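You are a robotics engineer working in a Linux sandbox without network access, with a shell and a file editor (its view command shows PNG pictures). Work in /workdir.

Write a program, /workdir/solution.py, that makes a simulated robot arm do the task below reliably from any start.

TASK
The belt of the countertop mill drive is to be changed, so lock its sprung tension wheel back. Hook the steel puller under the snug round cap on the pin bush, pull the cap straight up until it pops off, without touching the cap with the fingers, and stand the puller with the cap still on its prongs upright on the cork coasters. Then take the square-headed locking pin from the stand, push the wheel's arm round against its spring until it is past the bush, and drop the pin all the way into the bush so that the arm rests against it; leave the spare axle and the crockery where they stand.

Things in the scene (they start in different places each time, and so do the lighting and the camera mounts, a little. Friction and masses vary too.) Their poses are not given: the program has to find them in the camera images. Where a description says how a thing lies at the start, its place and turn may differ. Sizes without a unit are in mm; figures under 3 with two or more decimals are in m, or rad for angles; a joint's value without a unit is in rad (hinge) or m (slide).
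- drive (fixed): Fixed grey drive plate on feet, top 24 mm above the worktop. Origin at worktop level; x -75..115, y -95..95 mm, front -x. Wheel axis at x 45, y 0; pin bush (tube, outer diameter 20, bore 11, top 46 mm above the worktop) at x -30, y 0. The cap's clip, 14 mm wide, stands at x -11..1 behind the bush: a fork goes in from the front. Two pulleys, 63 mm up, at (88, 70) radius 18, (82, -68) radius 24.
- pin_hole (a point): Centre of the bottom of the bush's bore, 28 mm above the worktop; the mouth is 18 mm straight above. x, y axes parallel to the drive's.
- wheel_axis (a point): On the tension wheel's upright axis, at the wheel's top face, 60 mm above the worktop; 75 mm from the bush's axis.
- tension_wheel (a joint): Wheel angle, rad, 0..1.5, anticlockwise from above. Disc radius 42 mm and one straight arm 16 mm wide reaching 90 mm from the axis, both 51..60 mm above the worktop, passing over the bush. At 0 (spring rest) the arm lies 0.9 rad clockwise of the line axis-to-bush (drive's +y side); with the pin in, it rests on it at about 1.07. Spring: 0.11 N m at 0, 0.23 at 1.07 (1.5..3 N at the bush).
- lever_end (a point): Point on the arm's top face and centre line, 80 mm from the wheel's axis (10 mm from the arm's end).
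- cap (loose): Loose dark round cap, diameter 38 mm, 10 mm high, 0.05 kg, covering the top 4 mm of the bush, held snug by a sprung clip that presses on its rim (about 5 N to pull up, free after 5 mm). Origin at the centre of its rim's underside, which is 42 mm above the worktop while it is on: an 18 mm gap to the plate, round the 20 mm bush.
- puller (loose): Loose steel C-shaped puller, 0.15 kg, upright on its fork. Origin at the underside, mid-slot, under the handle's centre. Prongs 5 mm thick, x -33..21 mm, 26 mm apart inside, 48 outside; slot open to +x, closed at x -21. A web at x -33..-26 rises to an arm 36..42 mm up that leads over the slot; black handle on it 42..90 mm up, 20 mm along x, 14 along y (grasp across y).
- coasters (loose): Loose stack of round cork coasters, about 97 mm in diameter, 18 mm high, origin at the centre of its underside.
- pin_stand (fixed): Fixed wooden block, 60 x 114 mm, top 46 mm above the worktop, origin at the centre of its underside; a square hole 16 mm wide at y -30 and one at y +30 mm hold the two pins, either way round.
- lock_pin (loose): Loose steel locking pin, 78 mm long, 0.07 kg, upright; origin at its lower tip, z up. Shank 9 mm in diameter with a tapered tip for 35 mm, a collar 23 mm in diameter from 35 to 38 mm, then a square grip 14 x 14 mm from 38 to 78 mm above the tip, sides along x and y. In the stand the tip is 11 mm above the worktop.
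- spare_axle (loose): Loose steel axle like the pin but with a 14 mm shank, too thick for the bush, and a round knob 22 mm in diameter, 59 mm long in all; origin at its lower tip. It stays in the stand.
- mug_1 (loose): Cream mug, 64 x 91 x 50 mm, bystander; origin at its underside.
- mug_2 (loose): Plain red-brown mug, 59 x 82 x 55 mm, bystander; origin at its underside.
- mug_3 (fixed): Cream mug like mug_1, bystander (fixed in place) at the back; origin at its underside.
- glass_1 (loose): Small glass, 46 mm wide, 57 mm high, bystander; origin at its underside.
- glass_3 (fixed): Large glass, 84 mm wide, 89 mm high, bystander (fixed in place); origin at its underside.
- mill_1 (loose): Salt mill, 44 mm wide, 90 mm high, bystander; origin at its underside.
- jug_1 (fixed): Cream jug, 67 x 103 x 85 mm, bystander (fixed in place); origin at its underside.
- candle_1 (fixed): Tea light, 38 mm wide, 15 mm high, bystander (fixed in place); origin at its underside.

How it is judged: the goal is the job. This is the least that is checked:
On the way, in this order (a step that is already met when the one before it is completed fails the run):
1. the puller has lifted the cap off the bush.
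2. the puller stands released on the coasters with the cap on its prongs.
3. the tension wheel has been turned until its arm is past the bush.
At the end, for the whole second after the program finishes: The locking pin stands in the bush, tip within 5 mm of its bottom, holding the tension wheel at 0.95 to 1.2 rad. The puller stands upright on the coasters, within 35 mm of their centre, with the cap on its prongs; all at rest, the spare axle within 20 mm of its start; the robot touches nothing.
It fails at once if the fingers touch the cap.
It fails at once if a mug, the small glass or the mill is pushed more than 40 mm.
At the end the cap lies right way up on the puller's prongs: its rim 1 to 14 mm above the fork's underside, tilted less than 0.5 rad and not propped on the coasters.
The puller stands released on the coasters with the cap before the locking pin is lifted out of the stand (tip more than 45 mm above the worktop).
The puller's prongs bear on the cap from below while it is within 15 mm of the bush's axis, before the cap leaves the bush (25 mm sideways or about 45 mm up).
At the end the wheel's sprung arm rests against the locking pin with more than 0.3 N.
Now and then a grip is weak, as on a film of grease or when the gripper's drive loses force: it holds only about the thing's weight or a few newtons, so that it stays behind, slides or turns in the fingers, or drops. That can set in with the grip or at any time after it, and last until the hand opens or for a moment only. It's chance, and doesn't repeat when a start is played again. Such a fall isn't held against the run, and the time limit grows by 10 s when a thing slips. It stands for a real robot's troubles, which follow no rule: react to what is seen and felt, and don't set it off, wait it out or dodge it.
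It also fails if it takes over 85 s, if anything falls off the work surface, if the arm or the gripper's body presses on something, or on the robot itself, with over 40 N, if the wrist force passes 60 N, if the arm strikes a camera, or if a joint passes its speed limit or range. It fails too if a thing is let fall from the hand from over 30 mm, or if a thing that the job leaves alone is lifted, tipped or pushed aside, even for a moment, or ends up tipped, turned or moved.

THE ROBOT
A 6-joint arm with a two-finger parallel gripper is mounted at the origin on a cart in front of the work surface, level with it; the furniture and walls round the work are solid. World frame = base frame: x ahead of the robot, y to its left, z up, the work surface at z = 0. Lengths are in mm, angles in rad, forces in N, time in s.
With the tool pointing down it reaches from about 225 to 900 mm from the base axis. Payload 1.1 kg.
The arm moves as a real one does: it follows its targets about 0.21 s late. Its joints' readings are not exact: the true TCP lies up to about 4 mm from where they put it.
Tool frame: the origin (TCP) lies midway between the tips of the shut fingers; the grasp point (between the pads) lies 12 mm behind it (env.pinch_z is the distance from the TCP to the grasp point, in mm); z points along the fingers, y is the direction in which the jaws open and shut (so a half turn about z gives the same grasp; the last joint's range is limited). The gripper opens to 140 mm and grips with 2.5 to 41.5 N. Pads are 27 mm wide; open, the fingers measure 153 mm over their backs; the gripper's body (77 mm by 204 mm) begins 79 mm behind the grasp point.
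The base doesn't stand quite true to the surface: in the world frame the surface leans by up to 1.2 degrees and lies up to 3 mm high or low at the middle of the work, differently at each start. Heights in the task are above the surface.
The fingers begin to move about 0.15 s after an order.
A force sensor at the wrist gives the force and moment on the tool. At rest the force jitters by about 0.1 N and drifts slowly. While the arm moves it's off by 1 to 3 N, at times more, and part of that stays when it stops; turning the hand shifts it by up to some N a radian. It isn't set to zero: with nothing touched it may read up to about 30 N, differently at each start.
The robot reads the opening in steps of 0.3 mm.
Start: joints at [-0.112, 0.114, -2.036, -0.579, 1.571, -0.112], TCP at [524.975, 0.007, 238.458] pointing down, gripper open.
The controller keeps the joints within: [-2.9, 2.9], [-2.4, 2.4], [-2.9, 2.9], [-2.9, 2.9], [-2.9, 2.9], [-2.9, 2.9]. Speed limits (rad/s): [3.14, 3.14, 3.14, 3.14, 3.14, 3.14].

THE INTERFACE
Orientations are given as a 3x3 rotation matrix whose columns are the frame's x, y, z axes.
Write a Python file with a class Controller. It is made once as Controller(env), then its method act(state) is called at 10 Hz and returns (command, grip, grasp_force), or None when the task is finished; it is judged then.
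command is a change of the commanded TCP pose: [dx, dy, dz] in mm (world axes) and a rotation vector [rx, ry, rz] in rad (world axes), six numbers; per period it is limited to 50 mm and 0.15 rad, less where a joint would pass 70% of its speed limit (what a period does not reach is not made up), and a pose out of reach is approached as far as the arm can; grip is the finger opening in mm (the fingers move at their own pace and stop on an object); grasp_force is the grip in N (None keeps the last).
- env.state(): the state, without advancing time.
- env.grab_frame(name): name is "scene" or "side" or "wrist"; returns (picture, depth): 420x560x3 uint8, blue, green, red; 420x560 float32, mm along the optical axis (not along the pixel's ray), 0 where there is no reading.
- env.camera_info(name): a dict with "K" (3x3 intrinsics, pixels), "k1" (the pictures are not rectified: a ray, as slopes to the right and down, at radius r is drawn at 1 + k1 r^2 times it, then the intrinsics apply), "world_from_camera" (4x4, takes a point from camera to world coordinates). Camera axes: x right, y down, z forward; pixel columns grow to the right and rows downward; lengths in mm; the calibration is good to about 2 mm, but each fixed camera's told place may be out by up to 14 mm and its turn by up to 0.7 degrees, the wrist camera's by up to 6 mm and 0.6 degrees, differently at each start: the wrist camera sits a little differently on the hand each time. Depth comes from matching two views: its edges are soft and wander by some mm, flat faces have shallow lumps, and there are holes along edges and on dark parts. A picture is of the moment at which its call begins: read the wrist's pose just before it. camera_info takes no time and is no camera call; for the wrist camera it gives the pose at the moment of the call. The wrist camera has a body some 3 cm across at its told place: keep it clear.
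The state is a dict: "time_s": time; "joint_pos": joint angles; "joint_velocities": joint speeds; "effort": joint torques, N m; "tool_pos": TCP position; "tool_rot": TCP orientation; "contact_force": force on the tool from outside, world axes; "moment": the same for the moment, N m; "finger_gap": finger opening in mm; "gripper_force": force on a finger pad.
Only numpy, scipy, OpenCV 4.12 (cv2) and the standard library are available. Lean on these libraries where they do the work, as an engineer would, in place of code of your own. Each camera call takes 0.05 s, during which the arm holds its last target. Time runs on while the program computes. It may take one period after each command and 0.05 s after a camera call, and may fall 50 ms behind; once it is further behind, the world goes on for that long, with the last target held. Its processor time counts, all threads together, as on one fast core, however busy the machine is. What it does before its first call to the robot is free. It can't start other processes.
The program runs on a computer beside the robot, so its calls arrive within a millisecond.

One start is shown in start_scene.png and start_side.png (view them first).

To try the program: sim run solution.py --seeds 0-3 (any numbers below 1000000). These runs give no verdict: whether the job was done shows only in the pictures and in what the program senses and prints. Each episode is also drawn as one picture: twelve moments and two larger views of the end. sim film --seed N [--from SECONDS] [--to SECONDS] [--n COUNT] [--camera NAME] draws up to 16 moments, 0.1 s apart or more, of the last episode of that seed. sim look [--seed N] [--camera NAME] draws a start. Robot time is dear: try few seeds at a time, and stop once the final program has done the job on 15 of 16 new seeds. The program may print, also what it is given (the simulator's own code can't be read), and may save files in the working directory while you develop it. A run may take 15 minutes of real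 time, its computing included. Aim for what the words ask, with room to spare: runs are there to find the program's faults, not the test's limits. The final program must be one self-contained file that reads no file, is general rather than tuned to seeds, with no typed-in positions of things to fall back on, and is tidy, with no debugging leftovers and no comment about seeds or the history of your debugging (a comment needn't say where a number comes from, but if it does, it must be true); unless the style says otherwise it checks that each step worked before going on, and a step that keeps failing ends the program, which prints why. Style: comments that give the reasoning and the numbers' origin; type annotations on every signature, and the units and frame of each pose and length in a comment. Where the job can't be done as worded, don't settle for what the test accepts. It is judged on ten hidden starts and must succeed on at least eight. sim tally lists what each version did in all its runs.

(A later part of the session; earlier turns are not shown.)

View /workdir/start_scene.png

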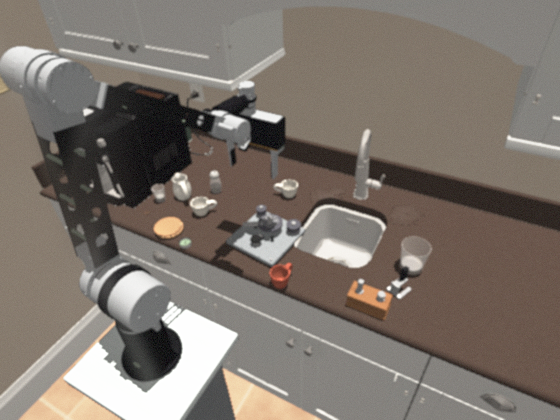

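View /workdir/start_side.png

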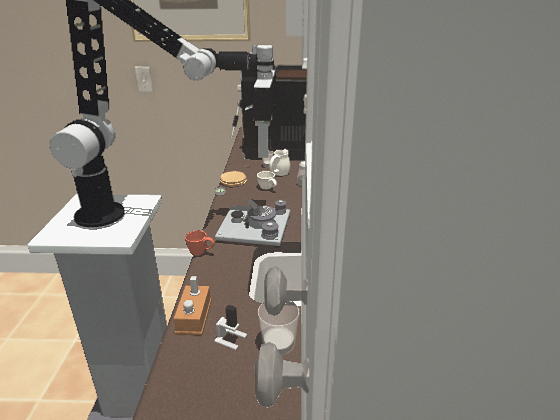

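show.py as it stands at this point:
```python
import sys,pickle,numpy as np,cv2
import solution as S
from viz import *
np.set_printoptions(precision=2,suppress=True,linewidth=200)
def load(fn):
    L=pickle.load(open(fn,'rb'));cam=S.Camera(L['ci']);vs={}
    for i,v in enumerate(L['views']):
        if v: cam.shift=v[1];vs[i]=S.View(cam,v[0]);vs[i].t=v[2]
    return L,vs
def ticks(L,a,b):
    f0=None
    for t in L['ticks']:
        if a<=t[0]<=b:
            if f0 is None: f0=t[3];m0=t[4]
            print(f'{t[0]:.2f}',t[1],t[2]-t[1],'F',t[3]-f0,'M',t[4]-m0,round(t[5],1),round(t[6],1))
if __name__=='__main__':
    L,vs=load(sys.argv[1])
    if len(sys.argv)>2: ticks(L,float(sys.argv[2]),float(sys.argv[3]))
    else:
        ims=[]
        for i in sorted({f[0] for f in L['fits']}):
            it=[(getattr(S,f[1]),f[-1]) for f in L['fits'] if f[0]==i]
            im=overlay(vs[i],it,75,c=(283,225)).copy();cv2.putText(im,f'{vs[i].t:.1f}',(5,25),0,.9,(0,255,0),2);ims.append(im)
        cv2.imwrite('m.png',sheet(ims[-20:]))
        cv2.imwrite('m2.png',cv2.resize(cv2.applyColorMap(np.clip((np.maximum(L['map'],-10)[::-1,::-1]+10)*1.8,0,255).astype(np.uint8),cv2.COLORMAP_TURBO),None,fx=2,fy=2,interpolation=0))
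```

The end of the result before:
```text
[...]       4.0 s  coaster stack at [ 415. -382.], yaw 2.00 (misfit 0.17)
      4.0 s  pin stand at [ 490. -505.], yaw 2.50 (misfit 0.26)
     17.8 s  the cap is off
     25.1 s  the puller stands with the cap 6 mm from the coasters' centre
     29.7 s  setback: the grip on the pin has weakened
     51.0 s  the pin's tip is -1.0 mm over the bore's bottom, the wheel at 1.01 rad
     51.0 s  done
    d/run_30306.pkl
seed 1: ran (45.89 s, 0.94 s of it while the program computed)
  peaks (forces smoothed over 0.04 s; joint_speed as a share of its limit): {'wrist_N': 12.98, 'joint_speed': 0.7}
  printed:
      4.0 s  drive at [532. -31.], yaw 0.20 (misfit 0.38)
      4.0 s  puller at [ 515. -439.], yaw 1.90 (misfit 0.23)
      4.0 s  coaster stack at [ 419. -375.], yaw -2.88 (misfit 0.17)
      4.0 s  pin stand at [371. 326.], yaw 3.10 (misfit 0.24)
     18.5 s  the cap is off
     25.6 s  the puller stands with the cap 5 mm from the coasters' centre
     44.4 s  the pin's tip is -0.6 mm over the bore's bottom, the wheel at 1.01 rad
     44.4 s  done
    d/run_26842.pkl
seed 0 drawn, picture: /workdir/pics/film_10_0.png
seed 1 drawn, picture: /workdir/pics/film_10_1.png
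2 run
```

View /workdir/pics/film_10_1.png

```bash
cd /workdir; cat > w.py <<'E'
from show import *
def summ(fn):
    L=pickle.load(open(fn,'rb'))
    for n in ('PULLER','PIN'):
        W=[f for f in L['watch'] if f[1]==n]
        if not W: continue
        H=[f[4][2] for f in W];ref=H[len(H)//2];D=np.array([np.r_[(S.inv(ref)@h)[:3,3],100*S.rotvec_of(S.inv(ref)@h)] for h in H])
        print(fn,n,len(W),'match min',round(min(f[4][0] for f in W),2),'sd',D.std(0),'max',np.abs(D-np.median(D,0)).max(0),'held',ref[:3,3])
    T=L['ticks'];q=np.array([t[7] for t in T]);t=np.array([t[0] for t in T]);v=np.abs(np.diff(q,axis=0))/np.diff(t)[:,None];i=np.unravel_index(v.argmax(),v.shape);print('  maxv',v.max().round(2),t[i[0]],i[1],'qmax',np.abs(q).max(0))
for fn in sys.argv[1:]: summ(fn)
E
python3 w.py d/run_*; python3 show.py d/run_26842.pkl 38.5 43.5;python3 show.py d/run_30306.pkl 28.8 31.5; python3 show.py d/run_30306.pkl
```

View /workdir/m.png

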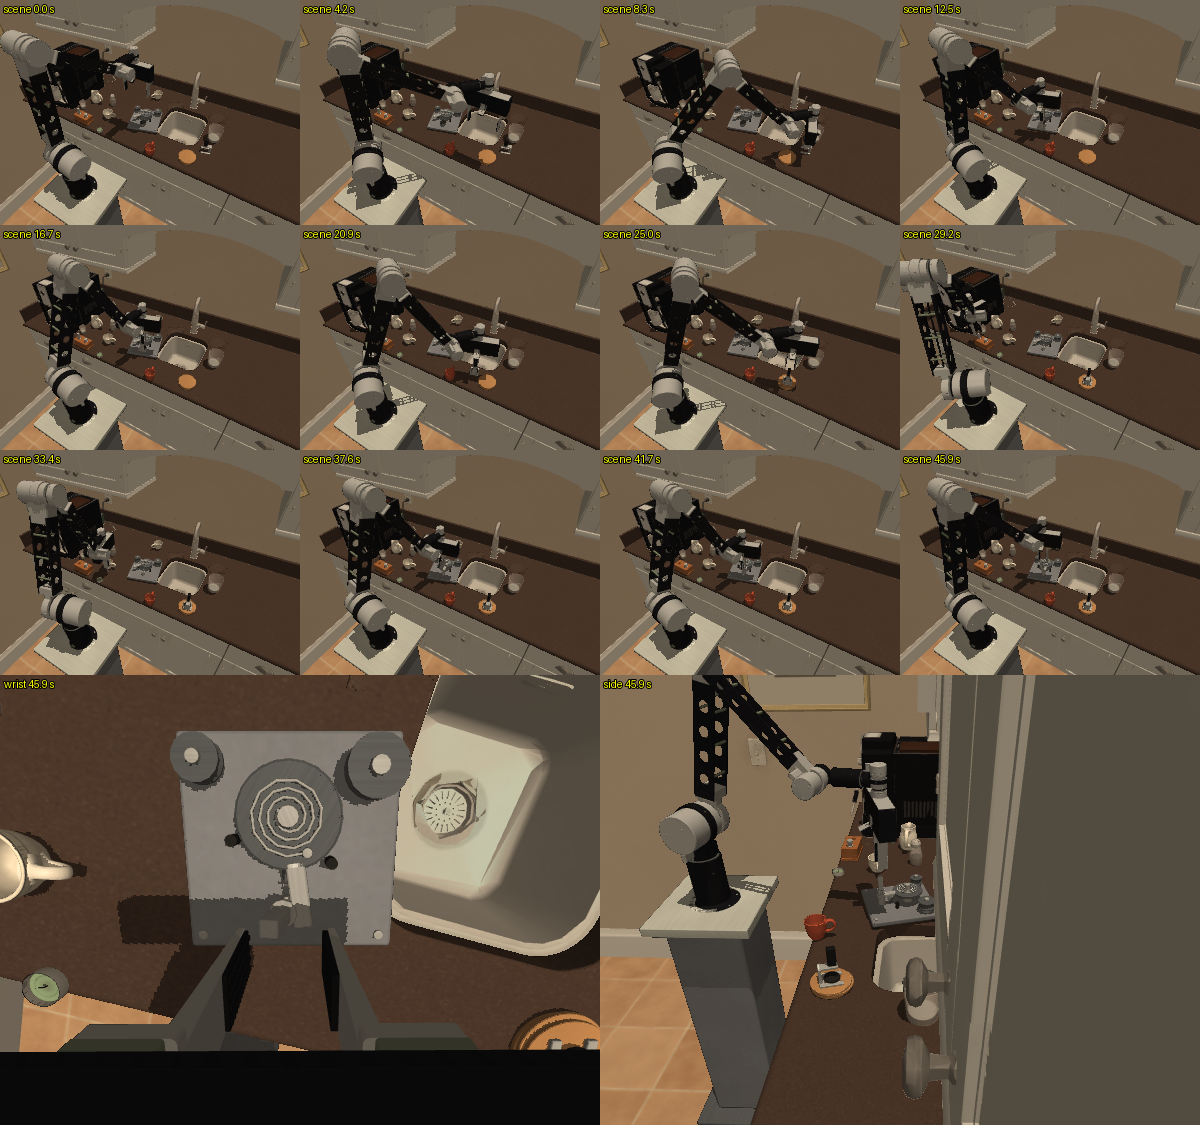

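```text
d/run_26842.pkl PULLER 85 match min 0.77 sd [0.22 0.16 0.07 0.35 0.36 0.58] max [0.63 0.46 0.18 1.35 1.04 1.41] held [-0.05 -0.35 49.93]
d/run_26842.pkl PIN 78 match min 0.86 sd [0.15 0.29 0.07 0.45 0.21 0.26] max [0.38 0.85 0.21 1.17 0.48 0.65] held [ 0.17  0.27 43.91]
  maxv 2.19 27.1083 5 qmax [0.83 0.71 2.46 1.18 1.59 2.69]
d/run_30306.pkl PULLER 82 match min 0.78 sd [0.21 0.07 0.07 0.62 0.43 0.43] max [0.45 0.19 0.25 0.97 1.15 1.25] held [-1.16 -0.16 50.35]
d/run_30306.pkl PIN 88 match min 0.88 sd [0.55 0.48 0.07 0.69 1.02 0.5 ] max [1.42 1.25 0.18 1.65 2.36 1.17] held [-0.41 -0.06 44.42]
  maxv 1.02 5.5 0 qmax [0.86 0.74 2.5  1.21 1.6  1.42]
38.54 [510.87 -54.06  89.7 ] [-0.77  2.22  0.23] F [0. 0. 0.] M [0. 0. 0.] 13.7 35.0
38.69 [510.85 -53.9   89.7 ] [-2.45  5.88  0.12] F [-0.18 -0.42  0.13] M [-0.1  -0.    0.01] 13.7 35.0
38.84 [510.   -50.96  89.75] [-2.37  4.7   0.02] F [-0.3  -0.69  0.54] M [-0.09 -0.04  0.  ] 13.7 35.0
38.99 [508.78 -48.    89.79] [-1.16  1.74 -0.02] F [ 0.33 -0.22  0.2 ] M [-0.02 -0.2  -0.  ] 13.7 35.0
39.14 [508.3  -46.86  89.84] [-0.68  0.61 -0.06] F [ 0.48 -0.01  0.3 ] M [-0.   -0.28  0.  ] 13.7 35.0
39.29 [508.13 -46.6   89.85] [-0.5   0.35 -0.08] F [0.71 0.05 0.45] M [ 0.   -0.31 -0.  ] 13.7 35.0
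39.44 [508.   -46.57  89.84] [-0.7   0.44 -0.07] F [0.83 0.03 0.74] M [-0.01 -0.3  -0.  ] 13.7 35.0
39.59 [507.67 -46.48  89.76] [-0.71  0.44  0.04] F [0.91 0.15 0.87] M [-0.01 -0.3   0.  ] 13.7 35.0
39.74 [507.29 -46.35  89.71] [-0.57  0.4   0.09] F [0.76 0.08 0.78] M [-0.02 -0.31  0.01] 13.7 35.0
39.89 [506.99 -46.27  89.64] [-0.38  0.37 -1.5 ] F [0.55 0.06 0.9 ] M [-0.02 -0.28  0.  ] 13.7 35.0
40.04 [506.64 -46.21  89.19] [-0.04  0.32 -2.69] F [ 0.48 -0.51  0.94] M [-0.05 -0.21  0.  ] 13.7 35.0
40.19 [506.61 -46.2   87.49] [ 0.14  0.31 -2.64] F [ 0.38 -0.13  1.1 ] M [-0.06 -0.21 -0.  ] 13.7 35.0
40.34 [506.64 -46.19  85.59] [ 0.26  0.31 -2.4 ] F [0.24 0.06 1.22] M [-0.01 -0.18  0.  ] 13.7 35.0
40.49 [506.78 -46.22  83.87] [ 0.11  0.34 -2.34] F [0.18 0.08 1.07] M [-0.01 -0.17 -0.  ] 13.7 35.0
40.64 [506.89 -46.22  82.23] [ 0.02  0.33 -2.32] F [ 0.41 -0.08  1.08] M [-0.03 -0.18 -0.  ] 13.7 35.0
40.79 [506.96 -46.18  80.61] [-0.05  0.29 -2.36] F [0.42 0.32 1.12] M [-0.02 -0.17 -0.01] 13.7 35.0
40.94 [507.   -46.15  78.97] [-0.05  0.28 -2.35] F [ 0.28 -0.05  1.54] M [-0.04 -0.2   0.  ] 13.7 35.0
41.09 [507.05 -46.11  77.35] [-0.12  0.23 -2.39] F [0.62 0.09 1.2 ] M [-0.05 -0.21 -0.01] 13.7 35.0
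41.24 [507.06 -46.09  75.71] [-0.16  0.18 -2.42] F [ 0.36 -0.23  1.1 ] M [-0.05 -0.21  0.  ] 13.7 35.0
41.39 [507.04 -46.08  74.03] [-0.12  0.18 -2.41] F [ 0.12 -0.02  1.45] M [-0.06 -0.21  0.01] 13.7 35.0
41.54 [507.02 -46.08  72.35] [-0.1   0.18 -2.38] F [-0.   -0.07  1.63] M [-0.06 -0.21  0.01] 13.7 35.0
41.69 [507.   -46.07  70.71] [-0.09  0.17 -1.67] F [-0.12  0.14  1.24] M [-0.06 -0.22  0.  ] 13.7 35.0
41.84 [506.99 -46.07  69.48] [-0.06  0.18 -1.3 ] F [ 0.18 -0.13  1.2 ] M [-0.05 -0.2  -0.01] 13.7 35.0
41.99 [507.01 -46.07  68.54] [-0.1   0.17 -1.24] F [0.21 0.26 1.28] M [-0.05 -0.2   0.01] 13.7 35.0
42.14 [507.33 -46.18  68.01] [-0.46  0.28 -1.61] F [-0.96  0.19  5.44] M [0.   0.06 0.  ] 13.7 35.0
42.29 [507.72 -46.31  67.81] [-0.92  0.39 -2.27] F [-1.52  0.34 10.42] M [ 0.06  0.23 -0.01] 13.7 35.0
42.44 [508.07 -46.36  67.68] [-1.27  0.44  0.13] F [-3.49  0.84 12.95] M [ 0.12  0.7  -0.01] 13.7 35.0
42.59 [507.93 -46.32  67.73] [-1.13  0.41  0.07] F [-1.6   0.68  9.87] M [0.05 0.27 0.  ] 13.7 35.0
42.69 [507.42 -46.66  67.53] [-0.62  0.75  0.27] F [ 1.3  -1.78  1.01] M [-0.57 -0.46  0.01] 18.8 0.2
42.79 [506.91 -46.74  67.22] [-0.11  0.83  0.58] F [ 1.31 -2.95  0.76] M [-0.67 -0.5  -0.  ] 35.5 0.1
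42.89 [506.72 -46.6   67.09] [0.08 0.69 0.72] F [ 1.27 -2.94  1.06] M [-0.71 -0.51  0.  ] 39.5 0.0
42.99 [506.62 -46.43  67.07] [0.18 0.52 0.74] F [ 1.32 -3.13  1.1 ] M [-0.71 -0.5   0.01] 39.9 0.0
43.09 [506.64 -46.34  67.26] [0.16 0.43 0.55] F [ 1.37 -2.94  1.13] M [-0.71 -0.51 -0.  ] 39.9 0.0
43.19 [506.7  -46.3   67.65] [0.1  0.38 6.82] F [ 1.42 -2.8   0.91] M [-0.71 -0.52  0.02] 39.9 0.0
43.29 [506.37 -46.19  70.24] [ 0.43  0.28 17.57] F [ 1.43 -2.5   0.54] M [-0.71 -0.5   0.01] 39.9 0.0
43.39 [506.33 -46.16  77.9 ] [ 0.47  0.25 29.91] F [ 1.21 -3.56  0.84] M [-0.71 -0.5   0.02] 39.9 0.0
43.49 [506.75 -46.25  91.35] [ 0.05  0.33 34.79] F [ 1.36 -2.81  1.34] M [-0.72 -0.51  0.01] 39.9 0.0
28.83 [ 503.45 -485.69   48.24] [-0.14  0.16  5.32] F [0. 0. 0.] M [0. 0. 0.] 13.7 34.9
28.98 [ 502.84 -485.     49.67] [ 0.47 -0.53 14.39] F [ 0.31 -0.34 -2.14] M [-0.07 -0.03  0.  ] 13.7 34.9
29.13 [ 502.55 -484.66   57.66] [ 0.76 -0.87 16.9 ] F [ 0.49 -0.34 -1.83] M [-0.05 -0.01  0.01] 13.7 34.9
29.28 [ 503.18 -485.4    68.8 ] [ 0.13 -0.13 16.26] F [-0.69 -0.72 -2.06] M [-0.05 -0.04  0.01] 13.7 34.9
29.43 [ 503.37 -485.61   79.42] [-0.06  0.08 16.14] F [-0.08 -0.52 -1.24] M [-0.05 -0.02  0.  ] 13.7 34.9
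29.58 [ 503.46 -485.72   89.74] [-0.15  0.19 11.18] F [-0.61  0.05 -1.83] M [-0.05 -0.01  0.01] 13.7 34.9
29.73 [ 503.53 -485.79   97.11] [-0.22  0.26  3.9 ] F [-0.19 -0.1  -1.6 ] M [-0.04 -0.02 -0.  ] 14.1 6.3
29.83 [ 503.51 -485.77   99.11] [ 0.02 -0.02 -2.  ] F [-0.11 -0.   -1.66] M [-0.04 -0.02  0.01] 13.7 35.0
29.93 [ 503.52 -485.78   99.13] [ 0.02 -0.02 -2.02] F [-0.01 -0.09 -1.5 ] M [-0.05 -0.03  0.  ] 13.7 35.0
30.03 [ 503.75 -486.05   98.68] [-0.22  0.26 -1.57] F [-0.06 -0.35 -1.78] M [-0.06 -0.02 -0.  ] 13.7 35.0
30.13 [ 503.9  -486.22   98.09] [-0.36  0.43 -0.97] F [-0.22 -0.31 -1.64] M [-0.05 -0.02  0.01] 13.7 35.0
30.23 [ 503.79 -486.09   97.51] [-0.26  0.3  -0.4 ] F [-0.08 -0.29 -1.87] M [-0.05 -0.02  0.01] 13.7 35.0
30.33 [ 503.68 -485.97   97.17] [-0.15  0.18 -0.06] F [-0.13 -0.28 -1.57] M [-0.04 -0.02  0.01] 13.7 35.0
30.53 [ 503.64 -485.92   96.92] [-0.1   0.14 -1.47] F [ 0.11 -0.36 -1.43] M [-0.06 -0.03  0.01] 13.7 35.0
30.63 [ 503.69 -485.98   96.27] [-0.15  0.22 -4.16] F [-0.25 -0.56 -1.68] M [-0.05 -0.02  0.01] 13.7 35.0
30.73 [ 503.7  -485.99   94.34] [-0.16  0.28 -7.23] F [-0.42 -0.08 -1.24] M [-0.05 -0.03  0.01] 13.7 35.0
30.83 [ 503.65 -485.94   90.86] [-0.11  0.26 -8.75] F [ 0.41 -0.12 -1.4 ] M [-0.05 -0.02  0.  ] 13.7 35.0
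30.93 [ 503.51 -485.85   86.35] [ 0.03  0.21 -9.24] F [-0.28 -0.49 -1.27] M [-0.04 -0.02  0.01] 13.7 35.0
31.03 [ 503.4  -485.83   81.52] [ 0.15  0.23 -9.41] F [-0.21 -0.51 -1.92] M [-0.05 -0.02  0.01] 13.7 35.0
31.13 [ 503.34 -485.88   76.67] [ 0.21  0.32 -9.56] F [ 0.05 -0.65 -1.42] M [-0.04 -0.02  0.01] 13.7 35.0
31.23 [ 503.3  -485.94   71.79] [ 0.25  0.42 -9.68] F [ 0.39  0.18 -1.79] M [-0.03  0.    0.01] 13.7 35.0
31.33 [ 503.24 -485.98   66.88] [ 0.31  0.5  -9.23] F [-0.13 -0.32 -1.17] M [-0.03 -0.    0.02] 13.7 35.0
31.43 [ 503.15 -485.97   62.15] [ 0.4   0.51 -7.28] F [-0.2  -0.84 -1.37] M [-0.03  0.    0.01] 13.7 35.0
```

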